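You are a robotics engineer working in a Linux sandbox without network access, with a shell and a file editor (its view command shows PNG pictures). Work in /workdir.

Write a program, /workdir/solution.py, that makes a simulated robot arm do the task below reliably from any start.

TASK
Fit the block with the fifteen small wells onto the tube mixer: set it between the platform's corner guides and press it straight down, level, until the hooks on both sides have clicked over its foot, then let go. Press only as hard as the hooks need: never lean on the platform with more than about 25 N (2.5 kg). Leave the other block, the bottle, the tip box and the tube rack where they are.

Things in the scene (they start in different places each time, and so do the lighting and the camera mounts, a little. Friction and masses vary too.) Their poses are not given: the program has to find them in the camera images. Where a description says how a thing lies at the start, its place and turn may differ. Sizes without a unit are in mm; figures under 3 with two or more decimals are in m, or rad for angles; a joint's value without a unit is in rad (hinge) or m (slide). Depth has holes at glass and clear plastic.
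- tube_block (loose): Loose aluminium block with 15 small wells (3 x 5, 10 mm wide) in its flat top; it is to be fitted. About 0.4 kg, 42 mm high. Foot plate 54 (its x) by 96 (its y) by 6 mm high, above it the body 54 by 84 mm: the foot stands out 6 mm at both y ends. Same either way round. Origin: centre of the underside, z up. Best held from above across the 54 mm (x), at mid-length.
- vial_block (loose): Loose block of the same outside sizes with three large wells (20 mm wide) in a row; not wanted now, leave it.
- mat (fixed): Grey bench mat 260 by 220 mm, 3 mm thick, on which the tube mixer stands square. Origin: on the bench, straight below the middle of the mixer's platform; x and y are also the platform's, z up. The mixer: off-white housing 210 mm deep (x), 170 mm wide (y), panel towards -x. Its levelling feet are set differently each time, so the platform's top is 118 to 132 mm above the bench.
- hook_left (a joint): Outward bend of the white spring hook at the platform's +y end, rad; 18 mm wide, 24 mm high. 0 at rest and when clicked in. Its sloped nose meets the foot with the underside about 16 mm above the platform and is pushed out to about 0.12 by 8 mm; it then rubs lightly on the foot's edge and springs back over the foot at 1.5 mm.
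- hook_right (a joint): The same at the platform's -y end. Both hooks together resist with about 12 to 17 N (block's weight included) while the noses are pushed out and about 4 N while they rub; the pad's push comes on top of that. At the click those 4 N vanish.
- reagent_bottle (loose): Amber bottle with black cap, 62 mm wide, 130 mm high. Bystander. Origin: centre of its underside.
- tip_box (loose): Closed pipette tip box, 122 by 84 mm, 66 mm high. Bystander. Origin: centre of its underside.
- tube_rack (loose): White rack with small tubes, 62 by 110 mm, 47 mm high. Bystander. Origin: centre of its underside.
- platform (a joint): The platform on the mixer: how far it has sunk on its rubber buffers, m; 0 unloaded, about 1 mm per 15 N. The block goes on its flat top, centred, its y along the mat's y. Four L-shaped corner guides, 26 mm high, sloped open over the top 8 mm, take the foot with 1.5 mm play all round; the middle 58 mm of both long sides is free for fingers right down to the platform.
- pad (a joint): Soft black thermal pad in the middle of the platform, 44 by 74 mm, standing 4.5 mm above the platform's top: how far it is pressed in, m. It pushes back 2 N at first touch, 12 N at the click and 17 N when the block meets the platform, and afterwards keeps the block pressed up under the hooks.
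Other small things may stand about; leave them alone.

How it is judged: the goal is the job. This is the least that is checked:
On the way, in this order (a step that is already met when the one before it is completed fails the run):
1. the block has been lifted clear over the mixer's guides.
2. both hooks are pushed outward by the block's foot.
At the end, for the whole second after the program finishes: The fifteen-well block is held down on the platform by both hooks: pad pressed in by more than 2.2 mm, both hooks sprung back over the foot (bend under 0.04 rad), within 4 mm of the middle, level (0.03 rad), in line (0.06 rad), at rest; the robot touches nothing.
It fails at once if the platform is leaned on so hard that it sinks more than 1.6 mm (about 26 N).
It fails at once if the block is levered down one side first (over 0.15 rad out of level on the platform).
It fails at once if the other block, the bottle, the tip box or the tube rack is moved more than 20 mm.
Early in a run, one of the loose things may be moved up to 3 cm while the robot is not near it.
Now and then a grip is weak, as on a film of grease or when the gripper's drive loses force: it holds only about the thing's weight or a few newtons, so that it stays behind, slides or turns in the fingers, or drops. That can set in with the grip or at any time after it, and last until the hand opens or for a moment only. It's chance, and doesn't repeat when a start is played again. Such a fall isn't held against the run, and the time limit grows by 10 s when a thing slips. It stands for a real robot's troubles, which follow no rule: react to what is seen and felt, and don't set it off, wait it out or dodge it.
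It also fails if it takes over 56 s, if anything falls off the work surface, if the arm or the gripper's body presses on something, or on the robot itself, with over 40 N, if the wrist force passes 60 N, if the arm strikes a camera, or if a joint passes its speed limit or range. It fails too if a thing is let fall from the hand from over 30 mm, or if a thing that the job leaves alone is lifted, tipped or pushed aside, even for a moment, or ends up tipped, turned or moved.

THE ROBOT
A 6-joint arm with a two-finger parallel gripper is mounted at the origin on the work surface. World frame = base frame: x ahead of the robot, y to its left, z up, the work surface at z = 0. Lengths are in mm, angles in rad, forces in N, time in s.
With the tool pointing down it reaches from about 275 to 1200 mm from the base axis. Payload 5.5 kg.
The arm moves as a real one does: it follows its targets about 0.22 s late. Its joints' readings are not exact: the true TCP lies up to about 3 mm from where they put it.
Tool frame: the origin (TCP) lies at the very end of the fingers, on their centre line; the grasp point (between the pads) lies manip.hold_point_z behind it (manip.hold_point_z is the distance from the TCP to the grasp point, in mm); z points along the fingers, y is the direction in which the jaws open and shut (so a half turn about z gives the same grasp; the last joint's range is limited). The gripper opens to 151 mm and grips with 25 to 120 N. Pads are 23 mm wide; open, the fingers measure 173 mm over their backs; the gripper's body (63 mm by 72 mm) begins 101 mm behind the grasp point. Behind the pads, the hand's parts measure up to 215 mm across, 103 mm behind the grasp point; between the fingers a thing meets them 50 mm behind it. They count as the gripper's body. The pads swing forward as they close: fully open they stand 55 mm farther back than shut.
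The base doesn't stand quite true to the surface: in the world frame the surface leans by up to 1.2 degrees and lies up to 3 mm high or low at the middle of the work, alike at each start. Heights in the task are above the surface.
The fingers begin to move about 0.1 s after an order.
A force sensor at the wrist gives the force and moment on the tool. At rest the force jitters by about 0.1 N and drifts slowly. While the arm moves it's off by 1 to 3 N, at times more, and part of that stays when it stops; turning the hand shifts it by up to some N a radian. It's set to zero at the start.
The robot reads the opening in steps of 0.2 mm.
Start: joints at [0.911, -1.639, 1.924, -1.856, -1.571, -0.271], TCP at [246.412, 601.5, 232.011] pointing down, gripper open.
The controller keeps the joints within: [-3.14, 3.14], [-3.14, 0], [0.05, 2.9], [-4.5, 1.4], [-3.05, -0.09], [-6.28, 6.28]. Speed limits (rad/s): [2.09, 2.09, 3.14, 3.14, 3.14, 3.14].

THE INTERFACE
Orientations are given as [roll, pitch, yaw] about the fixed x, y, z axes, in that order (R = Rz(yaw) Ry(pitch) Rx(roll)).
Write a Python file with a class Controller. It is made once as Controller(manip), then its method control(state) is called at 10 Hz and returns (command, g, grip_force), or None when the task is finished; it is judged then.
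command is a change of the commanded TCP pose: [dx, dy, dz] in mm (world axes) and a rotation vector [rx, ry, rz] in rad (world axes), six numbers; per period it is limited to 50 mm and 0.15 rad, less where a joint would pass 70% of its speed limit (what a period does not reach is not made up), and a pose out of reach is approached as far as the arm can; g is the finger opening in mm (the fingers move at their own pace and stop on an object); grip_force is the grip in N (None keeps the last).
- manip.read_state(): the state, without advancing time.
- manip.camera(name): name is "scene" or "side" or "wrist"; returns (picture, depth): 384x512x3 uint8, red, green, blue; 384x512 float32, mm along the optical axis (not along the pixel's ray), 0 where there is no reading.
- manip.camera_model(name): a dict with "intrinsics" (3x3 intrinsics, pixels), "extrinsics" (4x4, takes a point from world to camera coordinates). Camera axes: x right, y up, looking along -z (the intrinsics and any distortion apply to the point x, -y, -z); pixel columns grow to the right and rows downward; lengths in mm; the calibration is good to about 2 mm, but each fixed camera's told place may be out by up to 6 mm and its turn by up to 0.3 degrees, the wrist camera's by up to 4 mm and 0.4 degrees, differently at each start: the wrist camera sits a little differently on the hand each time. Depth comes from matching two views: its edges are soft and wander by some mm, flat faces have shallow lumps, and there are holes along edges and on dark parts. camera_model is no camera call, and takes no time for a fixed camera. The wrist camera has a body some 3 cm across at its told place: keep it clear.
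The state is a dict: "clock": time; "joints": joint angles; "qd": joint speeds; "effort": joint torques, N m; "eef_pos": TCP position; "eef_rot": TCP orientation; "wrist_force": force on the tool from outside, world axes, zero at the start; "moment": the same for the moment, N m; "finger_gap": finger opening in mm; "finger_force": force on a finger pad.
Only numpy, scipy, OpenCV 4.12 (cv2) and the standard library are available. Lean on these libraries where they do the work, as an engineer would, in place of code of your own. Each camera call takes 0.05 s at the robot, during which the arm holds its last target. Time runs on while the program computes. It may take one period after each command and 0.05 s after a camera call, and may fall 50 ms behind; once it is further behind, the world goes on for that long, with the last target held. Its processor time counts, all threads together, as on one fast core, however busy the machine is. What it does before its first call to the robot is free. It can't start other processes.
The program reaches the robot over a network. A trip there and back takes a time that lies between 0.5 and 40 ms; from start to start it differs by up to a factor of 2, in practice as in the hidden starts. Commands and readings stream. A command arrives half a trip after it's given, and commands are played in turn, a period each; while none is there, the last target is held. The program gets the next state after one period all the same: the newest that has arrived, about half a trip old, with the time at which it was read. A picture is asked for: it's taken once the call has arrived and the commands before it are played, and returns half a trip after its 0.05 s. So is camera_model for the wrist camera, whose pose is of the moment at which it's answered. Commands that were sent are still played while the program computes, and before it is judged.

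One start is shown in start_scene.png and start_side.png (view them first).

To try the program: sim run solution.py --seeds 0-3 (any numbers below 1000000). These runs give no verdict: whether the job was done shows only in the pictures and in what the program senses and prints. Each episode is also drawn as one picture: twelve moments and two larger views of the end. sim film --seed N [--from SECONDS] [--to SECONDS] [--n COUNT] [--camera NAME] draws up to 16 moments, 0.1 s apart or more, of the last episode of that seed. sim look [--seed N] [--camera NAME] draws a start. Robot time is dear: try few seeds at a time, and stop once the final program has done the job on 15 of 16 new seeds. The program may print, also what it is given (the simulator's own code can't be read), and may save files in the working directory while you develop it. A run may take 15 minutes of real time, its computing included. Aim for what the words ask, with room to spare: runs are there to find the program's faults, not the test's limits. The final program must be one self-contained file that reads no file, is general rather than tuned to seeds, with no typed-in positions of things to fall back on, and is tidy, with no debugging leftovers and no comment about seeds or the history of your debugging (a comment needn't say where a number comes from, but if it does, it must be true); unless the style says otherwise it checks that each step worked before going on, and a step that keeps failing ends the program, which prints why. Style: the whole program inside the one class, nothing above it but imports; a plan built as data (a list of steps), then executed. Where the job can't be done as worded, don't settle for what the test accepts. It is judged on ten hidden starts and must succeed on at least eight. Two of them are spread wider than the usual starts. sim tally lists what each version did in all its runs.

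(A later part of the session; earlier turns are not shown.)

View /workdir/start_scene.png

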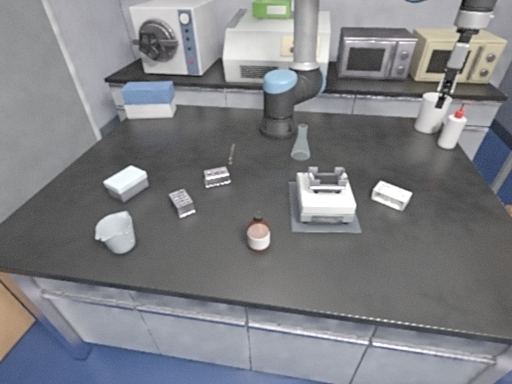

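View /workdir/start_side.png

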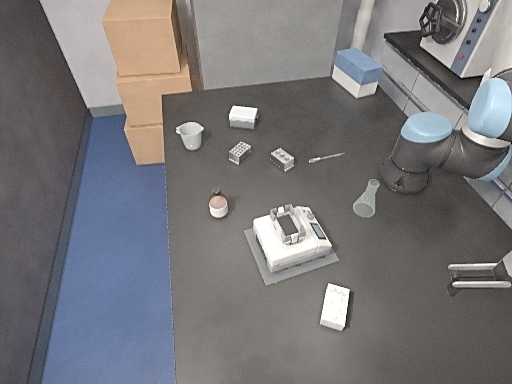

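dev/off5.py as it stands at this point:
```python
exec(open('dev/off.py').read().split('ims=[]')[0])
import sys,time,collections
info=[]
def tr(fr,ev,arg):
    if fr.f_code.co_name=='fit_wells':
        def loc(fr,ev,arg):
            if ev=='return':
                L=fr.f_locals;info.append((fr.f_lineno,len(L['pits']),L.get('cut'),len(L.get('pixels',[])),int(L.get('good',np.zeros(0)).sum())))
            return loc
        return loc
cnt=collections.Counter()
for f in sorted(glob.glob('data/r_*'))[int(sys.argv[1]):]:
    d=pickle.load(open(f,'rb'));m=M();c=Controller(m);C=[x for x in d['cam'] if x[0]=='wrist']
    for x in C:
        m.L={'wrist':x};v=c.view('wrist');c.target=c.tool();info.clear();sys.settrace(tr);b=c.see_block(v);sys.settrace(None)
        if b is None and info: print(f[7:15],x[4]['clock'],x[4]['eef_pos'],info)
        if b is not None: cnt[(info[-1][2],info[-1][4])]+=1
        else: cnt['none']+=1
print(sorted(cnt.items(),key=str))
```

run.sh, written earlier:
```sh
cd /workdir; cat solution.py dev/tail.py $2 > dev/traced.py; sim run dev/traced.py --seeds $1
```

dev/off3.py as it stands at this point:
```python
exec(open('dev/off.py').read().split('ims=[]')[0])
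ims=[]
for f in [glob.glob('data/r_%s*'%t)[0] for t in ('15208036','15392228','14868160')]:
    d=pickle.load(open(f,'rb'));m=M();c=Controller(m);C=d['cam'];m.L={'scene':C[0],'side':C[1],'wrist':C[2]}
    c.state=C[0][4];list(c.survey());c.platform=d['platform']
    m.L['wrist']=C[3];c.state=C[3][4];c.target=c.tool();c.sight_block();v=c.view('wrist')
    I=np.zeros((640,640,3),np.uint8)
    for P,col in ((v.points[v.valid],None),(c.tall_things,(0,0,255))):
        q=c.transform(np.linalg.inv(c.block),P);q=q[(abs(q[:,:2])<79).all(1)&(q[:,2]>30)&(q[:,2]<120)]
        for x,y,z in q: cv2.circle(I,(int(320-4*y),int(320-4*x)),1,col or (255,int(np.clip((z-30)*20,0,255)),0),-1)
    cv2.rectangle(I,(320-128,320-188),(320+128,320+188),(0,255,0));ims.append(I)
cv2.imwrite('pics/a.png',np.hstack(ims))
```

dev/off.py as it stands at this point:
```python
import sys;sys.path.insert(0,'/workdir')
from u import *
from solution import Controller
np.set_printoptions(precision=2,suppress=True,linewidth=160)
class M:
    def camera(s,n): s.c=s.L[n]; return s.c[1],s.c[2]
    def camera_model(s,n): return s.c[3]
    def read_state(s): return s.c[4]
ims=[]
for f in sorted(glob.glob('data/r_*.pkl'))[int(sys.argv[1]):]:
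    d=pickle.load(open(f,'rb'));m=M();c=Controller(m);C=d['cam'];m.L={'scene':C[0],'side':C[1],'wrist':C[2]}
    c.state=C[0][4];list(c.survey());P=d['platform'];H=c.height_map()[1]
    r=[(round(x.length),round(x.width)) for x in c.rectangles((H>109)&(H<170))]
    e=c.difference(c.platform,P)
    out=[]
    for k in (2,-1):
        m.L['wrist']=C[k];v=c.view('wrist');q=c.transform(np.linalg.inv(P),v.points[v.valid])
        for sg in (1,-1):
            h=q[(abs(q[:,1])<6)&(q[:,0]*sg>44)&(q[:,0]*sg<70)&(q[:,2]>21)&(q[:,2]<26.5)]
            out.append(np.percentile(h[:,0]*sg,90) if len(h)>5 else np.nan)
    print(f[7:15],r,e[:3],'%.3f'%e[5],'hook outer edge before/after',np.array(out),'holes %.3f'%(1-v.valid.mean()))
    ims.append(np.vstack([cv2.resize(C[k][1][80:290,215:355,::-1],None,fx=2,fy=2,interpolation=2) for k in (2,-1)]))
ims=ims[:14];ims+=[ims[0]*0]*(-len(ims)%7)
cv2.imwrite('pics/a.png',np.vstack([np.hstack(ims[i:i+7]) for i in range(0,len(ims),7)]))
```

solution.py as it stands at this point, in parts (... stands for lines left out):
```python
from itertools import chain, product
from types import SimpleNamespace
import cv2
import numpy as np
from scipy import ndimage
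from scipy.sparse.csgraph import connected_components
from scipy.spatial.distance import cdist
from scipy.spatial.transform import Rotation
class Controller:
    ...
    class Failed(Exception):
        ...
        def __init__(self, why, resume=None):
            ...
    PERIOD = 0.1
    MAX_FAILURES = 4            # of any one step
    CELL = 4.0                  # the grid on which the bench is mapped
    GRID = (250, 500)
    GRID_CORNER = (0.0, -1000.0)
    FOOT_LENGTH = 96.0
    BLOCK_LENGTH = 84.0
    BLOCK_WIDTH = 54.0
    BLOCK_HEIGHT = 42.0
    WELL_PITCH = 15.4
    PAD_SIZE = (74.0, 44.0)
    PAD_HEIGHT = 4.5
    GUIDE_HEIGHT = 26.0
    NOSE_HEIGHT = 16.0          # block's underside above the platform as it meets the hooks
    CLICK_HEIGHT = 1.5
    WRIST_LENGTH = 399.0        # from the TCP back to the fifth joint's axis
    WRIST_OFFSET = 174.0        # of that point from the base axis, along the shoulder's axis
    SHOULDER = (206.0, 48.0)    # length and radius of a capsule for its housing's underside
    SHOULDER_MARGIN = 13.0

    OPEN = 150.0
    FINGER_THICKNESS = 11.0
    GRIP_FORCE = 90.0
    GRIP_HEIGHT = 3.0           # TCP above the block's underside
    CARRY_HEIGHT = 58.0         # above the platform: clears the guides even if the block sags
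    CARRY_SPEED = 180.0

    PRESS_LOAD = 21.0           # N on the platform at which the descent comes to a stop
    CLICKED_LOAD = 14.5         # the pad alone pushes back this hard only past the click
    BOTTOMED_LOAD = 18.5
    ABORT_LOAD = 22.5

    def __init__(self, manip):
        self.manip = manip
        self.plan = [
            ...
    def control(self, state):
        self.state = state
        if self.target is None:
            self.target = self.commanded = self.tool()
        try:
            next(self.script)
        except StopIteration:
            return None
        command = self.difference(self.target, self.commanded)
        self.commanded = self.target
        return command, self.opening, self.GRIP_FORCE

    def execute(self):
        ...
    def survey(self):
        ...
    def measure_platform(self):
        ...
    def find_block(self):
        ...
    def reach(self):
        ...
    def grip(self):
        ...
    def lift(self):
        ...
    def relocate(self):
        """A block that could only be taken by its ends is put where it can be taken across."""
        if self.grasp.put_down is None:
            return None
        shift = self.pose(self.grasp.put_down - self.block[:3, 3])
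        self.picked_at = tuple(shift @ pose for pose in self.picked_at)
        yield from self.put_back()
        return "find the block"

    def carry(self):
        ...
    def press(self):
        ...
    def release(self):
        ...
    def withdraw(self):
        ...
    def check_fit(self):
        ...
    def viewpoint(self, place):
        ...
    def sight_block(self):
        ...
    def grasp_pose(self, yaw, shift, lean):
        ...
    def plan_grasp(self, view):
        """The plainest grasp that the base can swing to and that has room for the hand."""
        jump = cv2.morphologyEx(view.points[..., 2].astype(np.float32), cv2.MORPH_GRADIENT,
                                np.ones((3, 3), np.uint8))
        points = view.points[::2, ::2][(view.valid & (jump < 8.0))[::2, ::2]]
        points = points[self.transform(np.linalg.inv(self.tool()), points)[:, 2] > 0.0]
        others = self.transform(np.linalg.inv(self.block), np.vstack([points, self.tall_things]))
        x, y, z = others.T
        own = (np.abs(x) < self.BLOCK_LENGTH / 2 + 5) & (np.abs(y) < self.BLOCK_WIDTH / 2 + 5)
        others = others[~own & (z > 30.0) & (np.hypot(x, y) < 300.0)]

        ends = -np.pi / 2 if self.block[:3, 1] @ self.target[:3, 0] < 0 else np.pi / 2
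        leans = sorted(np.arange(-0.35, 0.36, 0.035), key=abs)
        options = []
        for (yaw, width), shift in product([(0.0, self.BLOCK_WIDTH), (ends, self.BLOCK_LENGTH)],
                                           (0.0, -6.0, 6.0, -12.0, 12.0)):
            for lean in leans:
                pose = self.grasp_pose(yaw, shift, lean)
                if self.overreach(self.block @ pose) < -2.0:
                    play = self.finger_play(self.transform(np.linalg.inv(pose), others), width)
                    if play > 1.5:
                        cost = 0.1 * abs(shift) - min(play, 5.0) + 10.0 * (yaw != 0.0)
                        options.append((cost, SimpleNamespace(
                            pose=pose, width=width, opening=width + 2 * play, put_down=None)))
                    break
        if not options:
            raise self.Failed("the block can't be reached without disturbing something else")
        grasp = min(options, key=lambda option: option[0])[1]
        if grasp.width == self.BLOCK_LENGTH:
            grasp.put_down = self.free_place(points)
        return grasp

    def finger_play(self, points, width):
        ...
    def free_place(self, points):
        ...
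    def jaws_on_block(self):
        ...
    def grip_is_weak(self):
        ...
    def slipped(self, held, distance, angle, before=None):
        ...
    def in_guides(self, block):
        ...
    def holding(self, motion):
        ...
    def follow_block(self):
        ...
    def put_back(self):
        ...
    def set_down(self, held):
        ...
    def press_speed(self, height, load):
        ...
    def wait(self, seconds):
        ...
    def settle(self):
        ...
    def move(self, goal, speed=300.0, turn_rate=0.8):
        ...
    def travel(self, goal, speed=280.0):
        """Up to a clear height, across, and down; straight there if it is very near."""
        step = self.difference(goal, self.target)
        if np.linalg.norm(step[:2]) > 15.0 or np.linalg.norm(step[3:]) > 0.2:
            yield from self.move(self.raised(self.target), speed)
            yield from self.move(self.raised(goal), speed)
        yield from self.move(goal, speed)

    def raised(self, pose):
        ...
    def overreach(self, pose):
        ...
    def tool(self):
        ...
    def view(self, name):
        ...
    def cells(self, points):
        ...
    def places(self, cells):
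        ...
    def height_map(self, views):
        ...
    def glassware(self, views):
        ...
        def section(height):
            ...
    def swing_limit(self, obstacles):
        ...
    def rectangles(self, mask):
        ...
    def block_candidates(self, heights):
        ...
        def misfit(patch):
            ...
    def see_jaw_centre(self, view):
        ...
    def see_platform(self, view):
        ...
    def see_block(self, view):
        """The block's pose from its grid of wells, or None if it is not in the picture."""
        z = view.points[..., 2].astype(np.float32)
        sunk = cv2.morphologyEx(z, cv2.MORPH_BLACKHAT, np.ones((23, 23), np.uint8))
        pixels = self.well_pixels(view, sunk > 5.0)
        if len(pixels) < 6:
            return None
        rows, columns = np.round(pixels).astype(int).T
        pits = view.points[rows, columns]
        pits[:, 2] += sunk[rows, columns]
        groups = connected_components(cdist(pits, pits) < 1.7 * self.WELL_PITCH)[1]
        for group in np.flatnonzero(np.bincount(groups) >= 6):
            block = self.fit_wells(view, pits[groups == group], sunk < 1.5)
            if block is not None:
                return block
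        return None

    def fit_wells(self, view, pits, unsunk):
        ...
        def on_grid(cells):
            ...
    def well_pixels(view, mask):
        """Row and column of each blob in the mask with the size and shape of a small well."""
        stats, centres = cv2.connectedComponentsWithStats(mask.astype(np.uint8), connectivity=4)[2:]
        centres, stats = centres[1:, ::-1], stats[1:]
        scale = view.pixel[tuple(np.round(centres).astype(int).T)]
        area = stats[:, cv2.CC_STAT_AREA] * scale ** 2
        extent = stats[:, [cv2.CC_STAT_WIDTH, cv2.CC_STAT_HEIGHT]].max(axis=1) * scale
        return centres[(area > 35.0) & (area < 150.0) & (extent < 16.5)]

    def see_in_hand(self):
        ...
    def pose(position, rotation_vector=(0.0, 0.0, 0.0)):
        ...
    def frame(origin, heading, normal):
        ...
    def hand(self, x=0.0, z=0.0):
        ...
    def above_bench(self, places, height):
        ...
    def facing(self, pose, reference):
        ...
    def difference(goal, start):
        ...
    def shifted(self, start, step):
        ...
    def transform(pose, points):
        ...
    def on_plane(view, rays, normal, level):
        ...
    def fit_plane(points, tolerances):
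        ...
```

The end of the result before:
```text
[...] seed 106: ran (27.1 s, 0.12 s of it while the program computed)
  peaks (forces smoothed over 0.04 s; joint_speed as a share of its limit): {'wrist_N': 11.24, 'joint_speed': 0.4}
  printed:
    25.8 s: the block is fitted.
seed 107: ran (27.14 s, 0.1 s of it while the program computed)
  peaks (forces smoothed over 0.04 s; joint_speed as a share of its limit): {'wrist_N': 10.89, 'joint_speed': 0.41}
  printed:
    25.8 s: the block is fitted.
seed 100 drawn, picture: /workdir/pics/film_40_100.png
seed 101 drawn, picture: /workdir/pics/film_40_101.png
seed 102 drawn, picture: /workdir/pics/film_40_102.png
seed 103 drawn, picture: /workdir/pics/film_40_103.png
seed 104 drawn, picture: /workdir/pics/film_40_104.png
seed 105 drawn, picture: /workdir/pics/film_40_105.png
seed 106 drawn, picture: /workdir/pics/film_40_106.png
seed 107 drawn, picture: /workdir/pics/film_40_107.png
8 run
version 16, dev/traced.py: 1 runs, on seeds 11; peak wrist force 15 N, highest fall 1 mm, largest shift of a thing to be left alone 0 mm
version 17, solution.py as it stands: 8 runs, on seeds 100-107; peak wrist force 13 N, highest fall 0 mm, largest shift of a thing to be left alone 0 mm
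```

```bash
cd /workdir; bash dev/run.sh 103 | tail -9; cat > dev/off7.py <<'E'
exec(open('dev/off.py').read().split('ims=[]')[0])
import os
f=sorted(glob.glob('data/r_*'),key=os.path.getmtime)[-1]
d=pickle.load(open(f,'rb'));m=M();c=Controller(m);C=d['cam'];m.L={'scene':C[0],'side':C[1],'wrist':C[2]}
c.state=C[0][4];list(c.survey());c.platform=d['platform'];c.jaw_centre=c.see_jaw_centre(c.view('wrist'))
fp=c.finger_play
def g(p,w): r=fp(p,w);print('play',w,r);return r
c.finger_play=g
for x in C[3:5]:
    m.L['wrist']=x;c.state=x[4];c.target=c.tool()
    try:
        if c.sight_block():print(c.difference(c.grasp.pose,c.hand()),c.grasp);break
    except c.Failed as e: print(e);break
print(c.block,c.overreach(c.block@c.hand()),c.shoulder_axis)
cv2.imwrite('pics/a.png',cv2.resize(np.hstack([C[1][1],x[1]])[...,::-1],None,fx=1.7,fy=1.7))
E
python3 dev/off7.py
```

View /workdir/pics/a.png

```text
    plat [531.73  95.04 121.35] [ -0.98 -14.91] jaw 1.99 limit -0.674 cands [[426.0, -226.0], [647.0, -123.0], [443.0, 444.0]]
    5.9 s: 'find the block' failed: the block can't be reached without disturbing something else
    9.4 s: 'find the block' failed: the block can't be reached without disturbing something else
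    12.6 s: 'find the block' failed: no upright fifteen-well block in sight
    15.9 s: 'find the block' failed: the block can't be reached without disturbing something else
    Giving up: 'find the block' keeps failing.
    min q1 -0.675 log 16514977_23535 [('surve', 0.0), ('measu', 0.2), ('find ', 3.7), ('find ', 5.9), ('find ', 9.4), ('find ', 12.6)]
seed 103 drawn, picture: /workdir/pics/film_41_103.png
1 run
the block can't be reached without disturbing something else
[[  -0.18   -0.98   -0.01  419.28]
 [   0.98   -0.18   -0.02 -240.35]
 [   0.02   -0.01    1.     -4.65]
 [   0.      0.      0.      1.  ]] 107.93826734316343 [0.62 0.78 0.  ]
```

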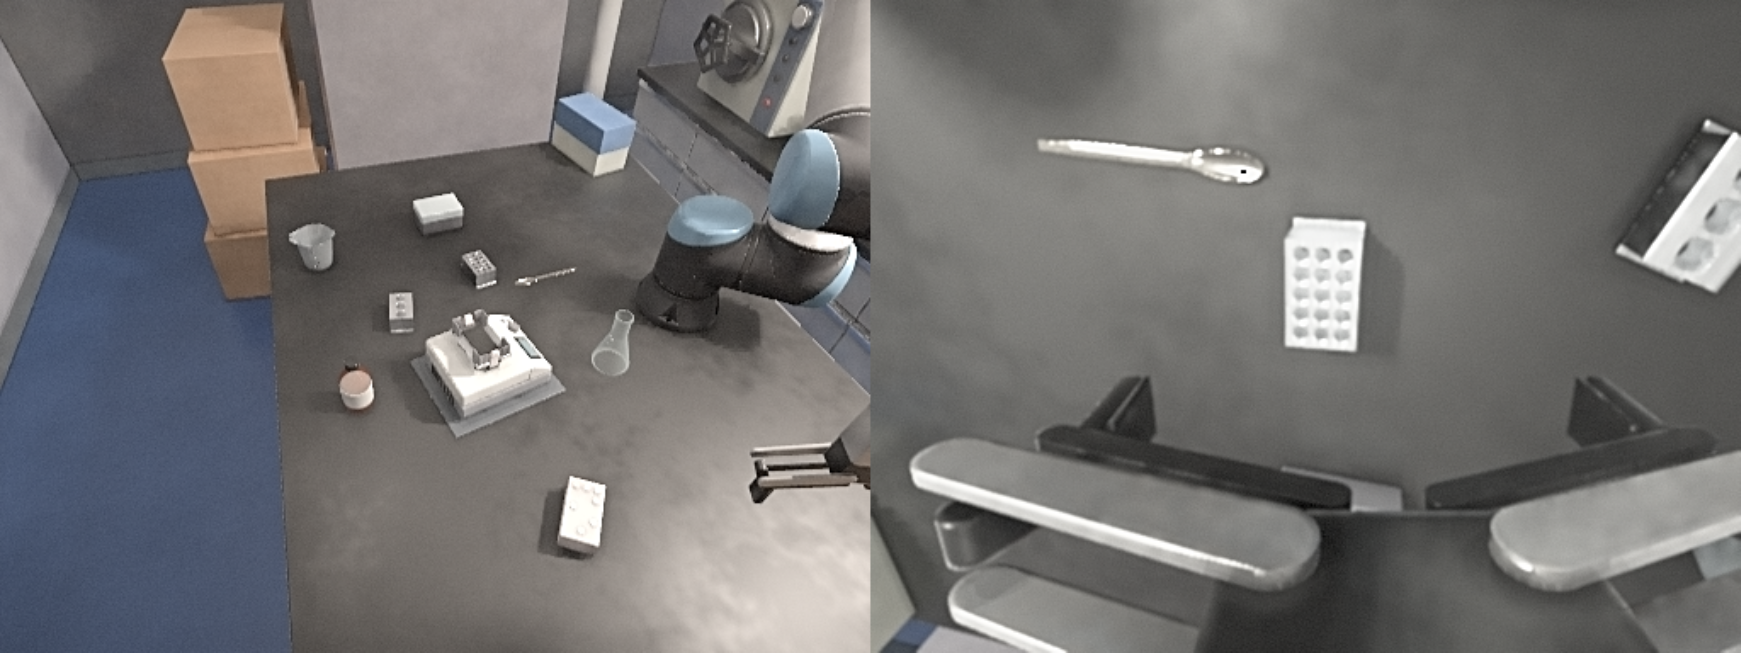

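```bash
cd /workdir; python3 - <<'E'
s=open('solution.py').read()
def rep(a,b,n=1):
    global s
    assert s.count(a)==n,(a,s.count(a))
    s=s.replace(a,b)
rep("    CARRY_SPEED = 180.0\n","""    CARRY_SPEED = 180.0
    MAX_LEAN = 0.63             # of the hand, when picking the block up
    PRESS_LEAN = 0.33           # of the hand, when fitting it
""")
rep("np.arange(-0.35, 0.36, 0.035)","np.linspace(-self.MAX_LEAN, self.MAX_LEAN, 37)")
rep('''                        cost = 0.1 * abs(shift) - min(play, 5.0) + 10.0 * (yaw != 0.0)
                        options.append((cost, SimpleNamespace(
''','''                        detour = yaw != 0.0 or abs(lean) > self.PRESS_LEAN
                        cost = (0.1 * abs(shift) - min(play, 5.0)
                                + detour * (10.0 + 10.0 * abs(lean) + abs(yaw)))
                        options.append((cost, detour, SimpleNamespace(
''')
rep('''        grasp = min(options, key=lambda option: option[0])[1]
        if grasp.width == self.BLOCK_LENGTH:
''','''        _, detour, grasp = min(options, key=lambda option: option[0])
        if detour:
''')
rep('"""A block that could only be taken by its ends is put where it can be taken across."""','"""If the grasp is no good for fitting, put the block where it can be taken better."""')
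open('solution.py','w').write(s)
E
python3 dev/off7.py | tail -14; bash dev/run.sh 103; sim tally | tail -2; sim film --seed 103 --from 6 --to 24 --n 12 --camera wrist
```

```text
play 54.0 9.0
play 84.0 9.0
play 84.0 9.0
play 84.0 9.0
play 84.0 9.0
play 84.0 9.0
[-10.35   1.99  10.49   0.     0.49   0.  ] namespace(pose=array([[  0.88,   0.  ,  -0.47, -10.35],
       [  0.  ,  -1.  ,  -0.  ,   1.99],
       [ -0.47,   0.  ,  -0.88,  10.49],
       [  0.  ,   0.  ,   0.  ,   1.  ]]), width=54.0, opening=72.0, put_down=array([ 498.  , -162.  ,   -3.59]))
[[  -0.18   -0.98   -0.01  419.28]
 [   0.98   -0.18   -0.02 -240.35]
 [   0.02   -0.01    1.     -4.65]
 [   0.      0.      0.      1.  ]] 107.93826734316343 [0.62 0.78 0.  ]
seed 103: ran (50.29 s, 1.27 s of it while the program computed)
  peaks (forces smoothed over 0.04 s; joint_speed as a share of its limit): {'wrist_N': 11.77, 'joint_speed': 0.41}
  printed:
    plat [531.72  94.92 121.33] [ -1.06 -14.94] jaw 1.93 limit -0.674 cands [[426.0, -226.0], [647.0, -123.0], [443.0, 444.0]]
    6.0 block [ 419.23 -240.33   -4.57] [-0.01 -0.02] yaw 1.75 grasp [-10.35   1.93  10.49   0.     0.49   0.  ] open 72 [ 498.   -162.     -3.51]
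    11.1 grip in hand None ff 93
    11.1 s: 'grip' failed: the block is not between the fingers
    15.0 block [ 419.65 -240.54   -4.61] [-0.   -0.02] yaw 1.75 grasp [-9.67  1.93  9.79  0.    0.46 -0.  ] open 72 [ 498.   -162.     -3.55]
    20.1 grip in hand (array([12.7 ,  2.03,  5.76]), array([  0.78, 450.98,  -1.78])) ff 93
    21.1 lift in hand (array([12.99,  1.76,  5.71]), array([  6.12, 457.73,  -1.48])) ff 94
    24.2 move it within reach in hand (array([12.81,  2.06,  5.76]), array([ -0.49, 454.58,  -2.27])) ff 94
    27.1 block [ 497.13 -160.4    -4.03] [-0.01 -0.02] yaw 1.75 grasp [-0.77  1.93  3.36  0.    0.04  0.  ] open 72 None
    33.3 grip in hand (array([0.93, 2.09, 4.13]), array([ 0.25, 34.22,  0.9 ])) ff 92
    34.3 lift in hand (array([0.95, 2.1 , 4.2 ]), array([-1.06, 35.16,  2.3 ])) ff 94
    37.6 carry in hand (array([0.81, 2.22, 4.25]), array([-4.94, 32.3 ,  2.46])) ff 94
    38.8 carry in hand (array([0.83, 2.15, 4.23]), array([-1.77, 32.85, -1.87])) ff 94
    SEAT [0.84 0.02 2.  ] [-0.02 -2.3   2.61]
    48.9 s: the block is fitted.
    press: max load 15.1, max nose 12.9, min h -0.07, lateral [3.46 5.22] W 3.6
    min q1 -0.675 log 16565073_24607 [('surve', 0.0), ('measu', 0.2), ('find ', 3.7), ('reach', 6.0), ('grip', 9.8), ('find ', 11.1), ('reach', 15.0), ('grip', 18.7), ('lift', 20.1), ('move ', 21.1), ('find ', 26.2), ('reach', 27.1), ('grip', 31.9), ('lift', 33.3), ('move ', 34.3), ('carry', 34.3), ('press', 38.8), ('relea', 46.5), ('withd', 47.3), ('check', 48.7)]
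seed 103 drawn, picture: /workdir/pics/film_42_103.png
1 run
version 19, dev/traced.py: 1 runs, on seeds 103; peak wrist force 12 N, highest fall 1 mm, largest shift of a thing to be left alone 0 mm
The program as it stands hasn't run.
picture: /workdir/pics/part_14_103.png
```

```bash
cd /workdir; python3 dev/off5.py -1; cat > dev/off8.py <<'E'
exec(open('dev/off.py').read().split('ims=[]')[0])
import os
f=sorted(glob.glob('data/r_*'),key=os.path.getmtime)[-1]
d=pickle.load(open(f,'rb'));m=M();c=Controller(m);C=[x for x in d['cam'] if x[0]=='wrist' and 9<x[4]['clock']<22];ims=[]
for x in C:
    m.L={'wrist':x};v=c.view('wrist');c.target=c.tool();print(x[4]['clock'],c.see_block(v) is not None)
    z=v.points[...,2].astype('f');sunk=cv2.morphologyEx(z,cv2.MORPH_BLACKHAT,np.ones((23,23),np.uint8))
    im=x[1][...,::-1].copy();im[sunk>5]=(0,0,255)
    for r,q in c.well_pixels(v,sunk>5):cv2.circle(im,(int(q),int(r)),2,(0,255,0),-1)
    ims.append(cv2.resize(np.vstack([x[1][120:300,220:350,::-1],im[120:300,220:350]]),None,fx=2,fy=2))
cv2.imwrite('pics/a.png',np.hstack(ims))
E
python3 dev/off8.py;  grep -n "return None" solution.py
```

View /workdir/pics/a.png

```text
[('none', 3), ((2.0, 13), 3), ((2.0, 14), 18), ((2.0, 15), 4), ((4.0, 14), 1)]
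11.1333 False
12.0167 False
13.5 True
15.0333 True
17.2083 True
20.0917 True
21.0667 True
108:            return None
243:            return None
719:            return None
728:        return None
737:            return None
745:            return None
759:            return None
771:            return None
778:                return None
796:            return None
```

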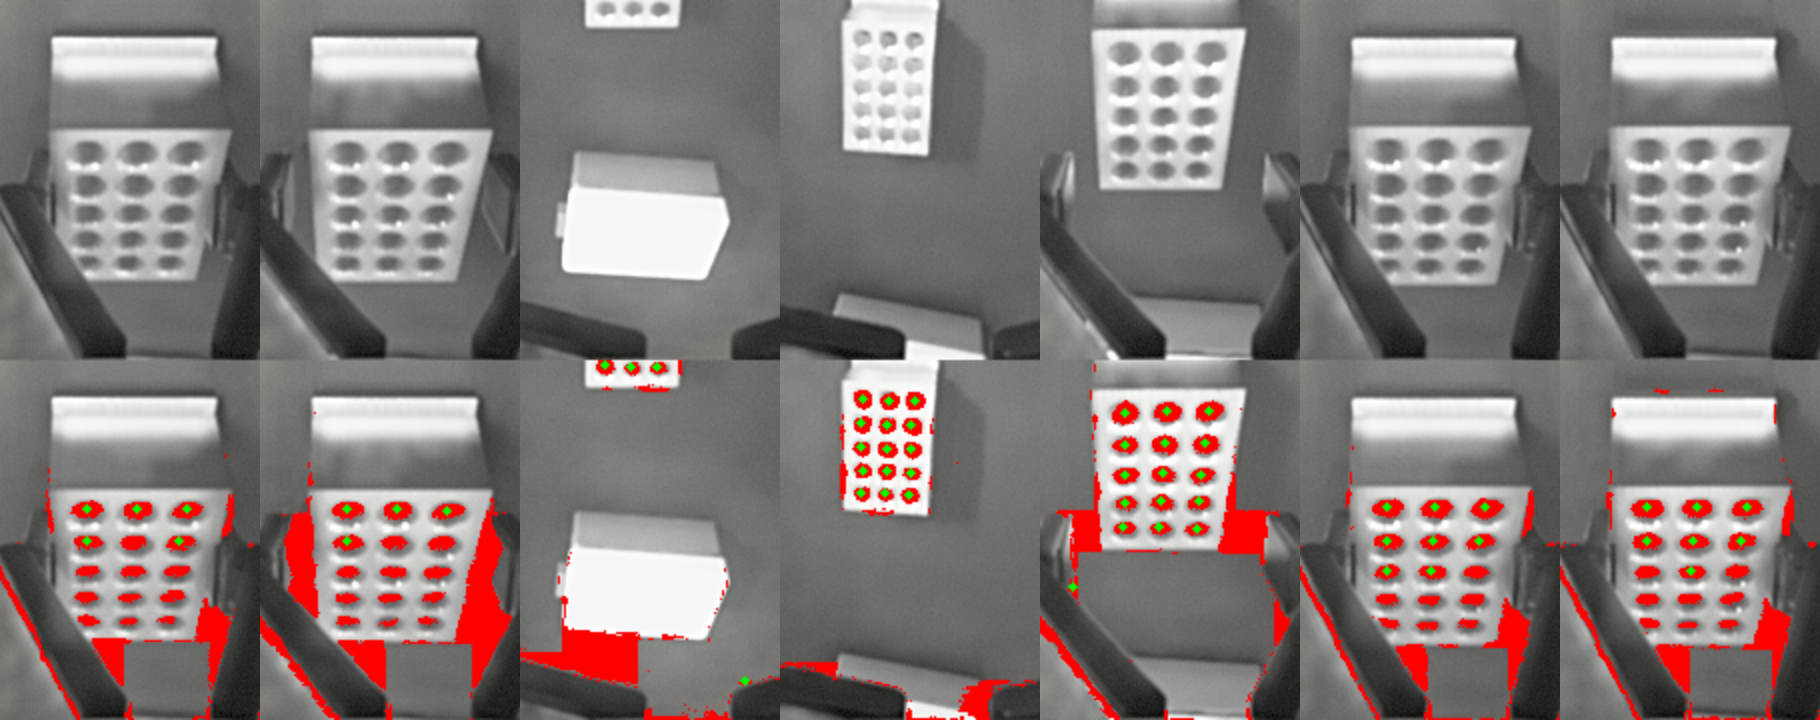

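```bash
cd /workdir; python3 - <<'E'
s=open('solution.py').read()
def rep(a,b,n=1):
    global s
    assert s.count(a)==n,(a,s.count(a))
    s=s.replace(a,b)
rep('''        scale = view.pixel[tuple(np.round(centres).astype(int).T)]
''','''        at = tuple(np.round(centres).astype(int).T)
        scale = view.pixel[at]
        steepness = view.rays[at][:, 2] ** 2 / np.sum(view.rays[at] ** 2, axis=1)
''')
rep("(area > 35.0)","(area > 35.0 * steepness)")
rep("sunk > 5.0","sunk > 4.0")
rep('''        if np.linalg.norm(step[:2]) > 15.0 or np.linalg.norm(step[3:]) > 0.2:
''','''        if np.linalg.norm(step[:2]) > 20.0 or abs(step[5]) > 0.2:
''')
open('solution.py','w').write(s)
E
python3 dev/off5.py 0; python3 dev/off8.py; awk 'length>100{print FNR}' solution.py; bash dev/run.sh 103
```

```text
14773529 5.7833 [ 486.82 -190.35  171.29] [(759, 8, 2.0, 9, 0)]
[('none', 31), ((2.0, 11), 2), ((2.0, 12), 1), ((2.0, 13), 19), ((2.0, 14), 206), ((2.0, 15), 53), ((2.0, 9), 1), ((4.0, 11), 3), ((4.0, 13), 2), ((4.0, 14), 6), ((4.0, 15), 16)]
11.1333 True
12.0167 True
13.5 True
15.0333 True
17.2083 True
20.0917 True
21.0667 True
seed 103: ran (38.76 s, 0.46 s of it while the program computed)
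  peaks (forces smoothed over 0.04 s; joint_speed as a share of its limit): {'wrist_N': 11.48, 'joint_speed': 0.41}
  printed:
    plat [531.83  94.86 121.33] [ -0.98 -14.84] jaw 2.00 limit -0.674 cands [[426.0, -226.0], [647.0, -123.0], [443.0, 444.0]]
    6.0 block [ 418.99 -240.48   -4.67] [-0.   -0.02] yaw 1.74 grasp [-10.35   2.    10.49   0.     0.49   0.  ] open 72 [ 498.   -162.     -3.61]
    11.2 grip in hand (array([14.02,  2.02,  5.55]), array([  2.65, 487.29,  -1.83])) ff 93
    12.1 lift in hand (array([13.97,  1.86,  5.65]), array([  4.62, 486.62,  -1.71])) ff 94
    15.2 move it within reach in hand (array([14.01,  1.97,  5.64]), array([  3.91, 486.84,  -3.46])) ff 94
    18.0 block [ 497.14 -160.61   -4.  ] [-0.01 -0.02] yaw 1.75 grasp [-0.  2.  3.  0.  0.  0.] open 72 None
    22.7 grip in hand (array([-0.11,  2.06,  3.83]), array([-0.23, -1.24,  0.18])) ff 92
    23.6 lift in hand (array([-0.14,  2.11,  3.89]), array([-1.76, -1.36,  0.97])) ff 94
    26.8 carry in hand (array([-0.21,  2.03,  3.9 ]), array([-0.14, -4.12,  0.46])) ff 94
    28.0 carry in hand (array([-0.33,  2.05,  3.91]), array([ 0.36, -4.73,  0.48])) ff 94
    SEAT [0.86 0.19 2.05] [ 4.62 -2.36  1.91]
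    37.4 s: the block is fitted.
    press: max load 14.6, max nose 11.6, min h 0.12, lateral [3.81 4.83] W 3.4
    min q1 -0.674 log 16678130_27345 [('surve', 0.0), ('measu', 0.2), ('find ', 3.7), ('reach', 6.0), ('grip', 9.8), ('lift', 11.2), ('move ', 12.1), ('find ', 17.1), ('reach', 18.0), ('grip', 21.3), ('lift', 22.7), ('move ', 23.6), ('carry', 23.6), ('press', 28.0), ('relea', 35.1), ('withd', 35.9), ('check', 37.2)]
seed 103 drawn, picture: /workdir/pics/film_43_103.png
1 run
```

```bash
cd /workdir; sim run solution.py --seeds 200-207 | grep -v drawn; sim tally | tail -1
```

```text
seed 200: ran (28.93 s, 0.39 s of it while the program computed)
  peaks (forces smoothed over 0.04 s; joint_speed as a share of its limit): {'wrist_N': 11.7, 'joint_speed': 0.37}
  printed:
    27.6 s: the block is fitted.
seed 201: ran (28.07 s, 0.1 s of it while the program computed)
  peaks (forces smoothed over 0.04 s; joint_speed as a share of its limit): {'wrist_N': 11.87, 'joint_speed': 0.37}
  printed:
    26.8 s: the block is fitted.
seed 202: ran (34.81 s, 0.07 s of it while the program computed)
  peaks (forces smoothed over 0.04 s; joint_speed as a share of its limit): {'wrist_N': 10.97, 'joint_speed': 0.44}
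  printed:
    22.6 s: 'press' failed: the block slides in the fingers
    26.0 s: 'press' failed: the grip has lost its force
    33.5 s: the block is fitted.
seed 203: ran (28.06 s, 0.12 s of it while the program computed)
  peaks (forces smoothed over 0.04 s; joint_speed as a share of its limit): {'wrist_N': 11.01, 'joint_speed': 0.51}
  printed:
    26.8 s: the block is fitted.
seed 204: ran (30.07 s, 0.28 s of it while the program computed)
  peaks (forces smoothed over 0.04 s; joint_speed as a share of its limit): {'wrist_N': 10.12, 'joint_speed': 0.35}
  printed:
    28.7 s: the block is fitted.
seed 205: ran (29.13 s, 0.29 s of it while the program computed)
  peaks (forces smoothed over 0.04 s; joint_speed as a share of its limit): {'wrist_N': 11.65, 'joint_speed': 0.37}
  printed:
    27.8 s: the block is fitted.
seed 206: ran (32.73 s, 0.4 s of it while the program computed)
  peaks (forces smoothed over 0.04 s; joint_speed as a share of its limit): {'wrist_N': 15.04, 'joint_speed': 0.38}
  printed:
    31.4 s: the block is fitted.
seed 207: ran (26.12 s, 0.07 s of it while the program computed)
  peaks (forces smoothed over 0.04 s; joint_speed as a share of its limit): {'wrist_N': 12.14, 'joint_speed': 0.39}
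  printed:
    24.8 s: the block is fitted.
8 run
version 21, solution.py as it stands: 8 runs, on seeds 200-207; peak wrist force 15 N, highest fall 0 mm, largest shift of a thing to be left alone 0 mm
```

```bash
cd /workdir; sim run solution.py --seeds 208-215 | grep -v drawn; sim tally | tail -1; python3 -c "
import cv2,glob,numpy as np
I=[]
for s in range(200,216):
    im=cv2.imread(glob.glob('pics/film_*_%d.png'%s)[0])[675:]
    a=im[60:320,190:450].copy();cv2.putText(a,str(s),(3,18),0,.6,(0,0,255),2);I.append(np.hstack([a,cv2.resize(im[60:400,720:1060],(260,260))]))
cv2.imwrite('pics/a.png',np.vstack([np.hstack(I[i:i+4]) for i in range(0,16,4)]))"
```

View /workdir/pics/a.png

```text
seed 208: ran (28.58 s, 0.05 s of it while the program computed)
  peaks (forces smoothed over 0.04 s; joint_speed as a share of its limit): {'wrist_N': 10.61, 'joint_speed': 0.5}
  printed:
    27.3 s: the block is fitted.
seed 209: ran (28.89 s, 0.13 s of it while the program computed)
  peaks (forces smoothed over 0.04 s; joint_speed as a share of its limit): {'wrist_N': 10.73, 'joint_speed': 0.39}
  printed:
    27.6 s: the block is fitted.
seed 210: ran (28.39 s, 0.05 s of it while the program computed)
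  peaks (forces smoothed over 0.04 s; joint_speed as a share of its limit): {'wrist_N': 11.45, 'joint_speed': 0.39}
  printed:
    27.1 s: the block is fitted.
seed 211: ran (26.92 s, 0.11 s of it while the program computed)
  peaks (forces smoothed over 0.04 s; joint_speed as a share of its limit): {'wrist_N': 10.78, 'joint_speed': 0.36}
  printed:
    25.6 s: the block is fitted.
seed 212: ran (26.57 s, 0.11 s of it while the program computed)
  peaks (forces smoothed over 0.04 s; joint_speed as a share of its limit): {'wrist_N': 10.63, 'joint_speed': 0.49}
  printed:
    25.3 s: the block is fitted.
seed 213: ran (29.53 s, 0.53 s of it while the program computed)
  peaks (forces smoothed over 0.04 s; joint_speed as a share of its limit): {'wrist_N': 11.71, 'joint_speed': 0.36}
  printed:
    28.2 s: the block is fitted.
seed 214: ran (29.75 s, 0.06 s of it while the program computed)
  peaks (forces smoothed over 0.04 s; joint_speed as a share of its limit): {'wrist_N': 10.49, 'joint_speed': 0.45}
  printed:
    28.4 s: the block is fitted.
seed 215: ran (27.12 s, 0.28 s of it while the program computed)
  peaks (forces smoothed over 0.04 s; joint_speed as a share of its limit): {'wrist_N': 11.11, 'joint_speed': 0.39}
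  printed:
    25.8 s: the block is fitted.
8 run
version 21, solution.py as it stands: 16 runs, on seeds 200-215; peak wrist force 15 N, highest fall 0 mm, largest shift of a thing to be left alone 0 mm
```

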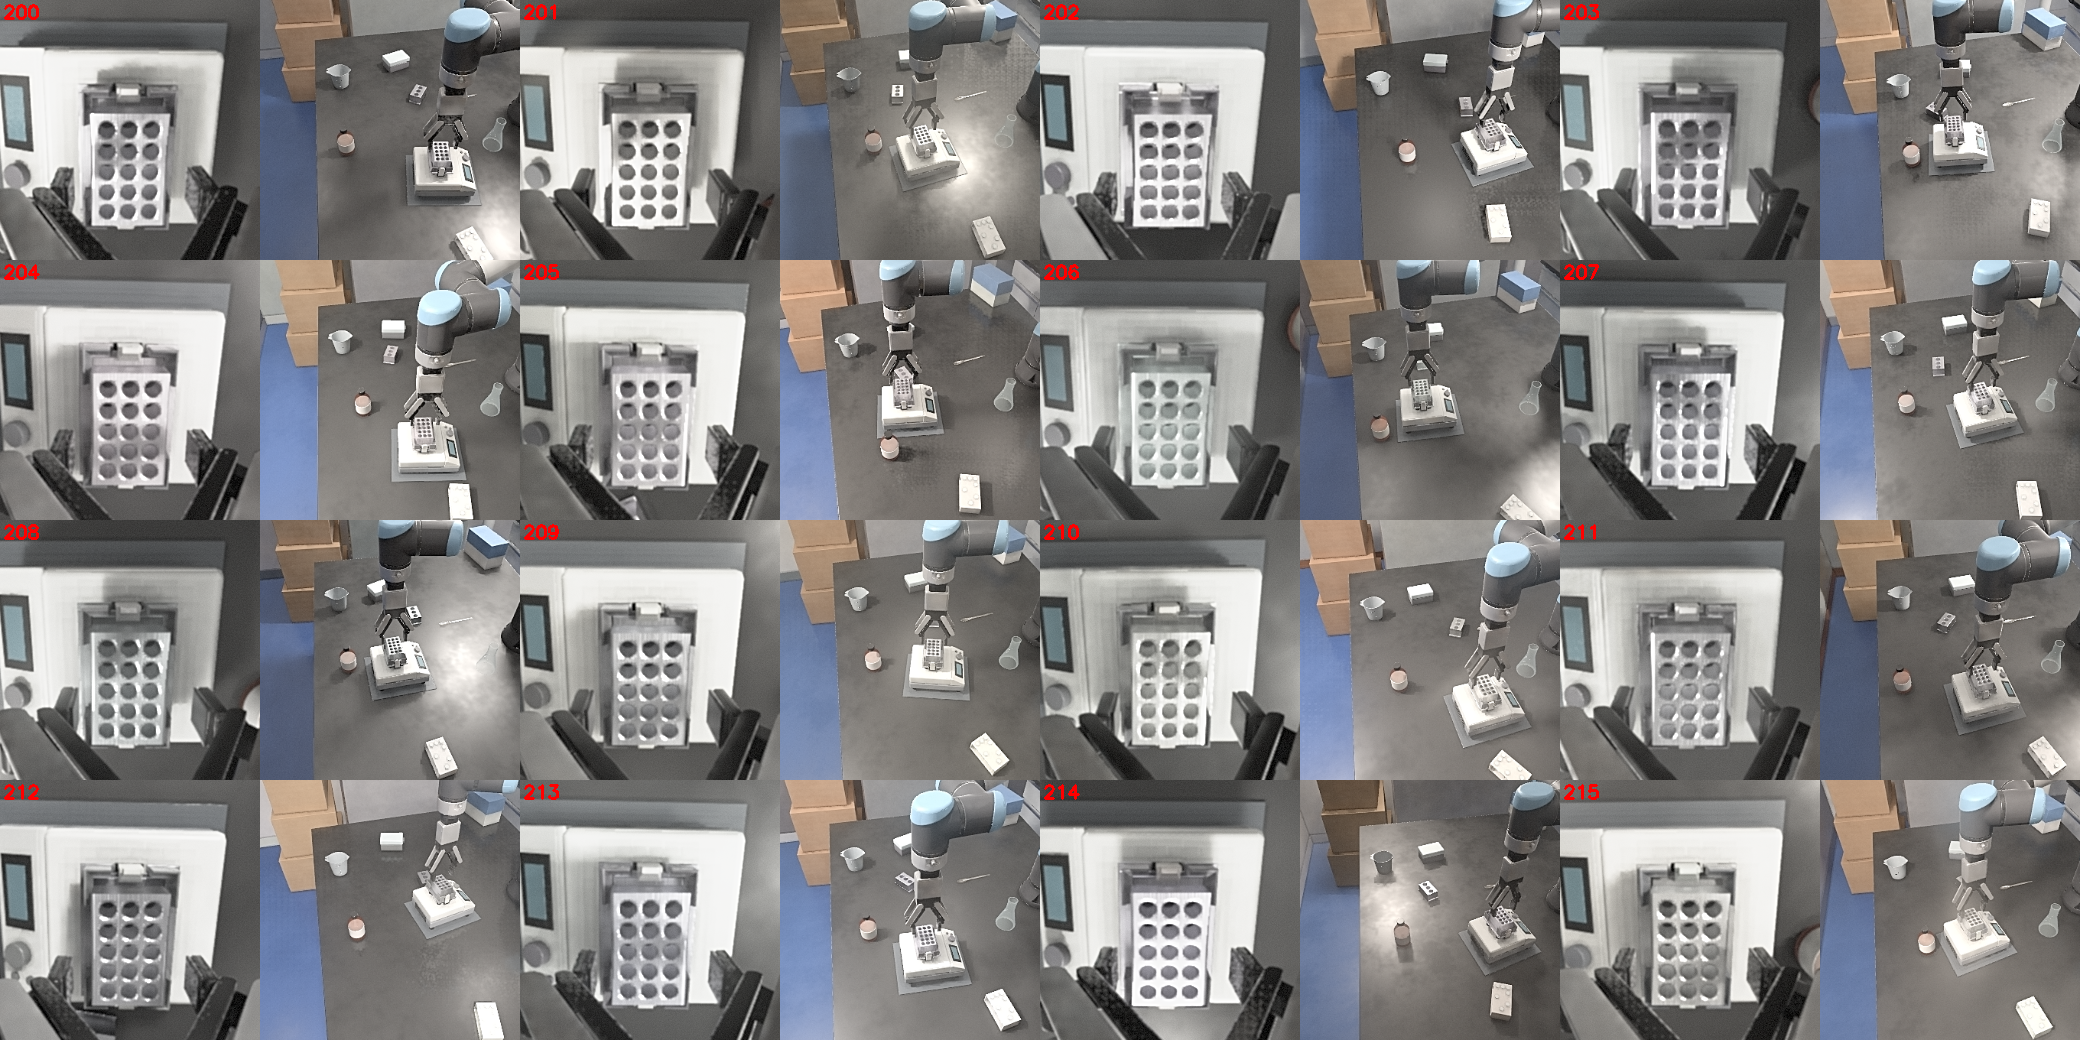

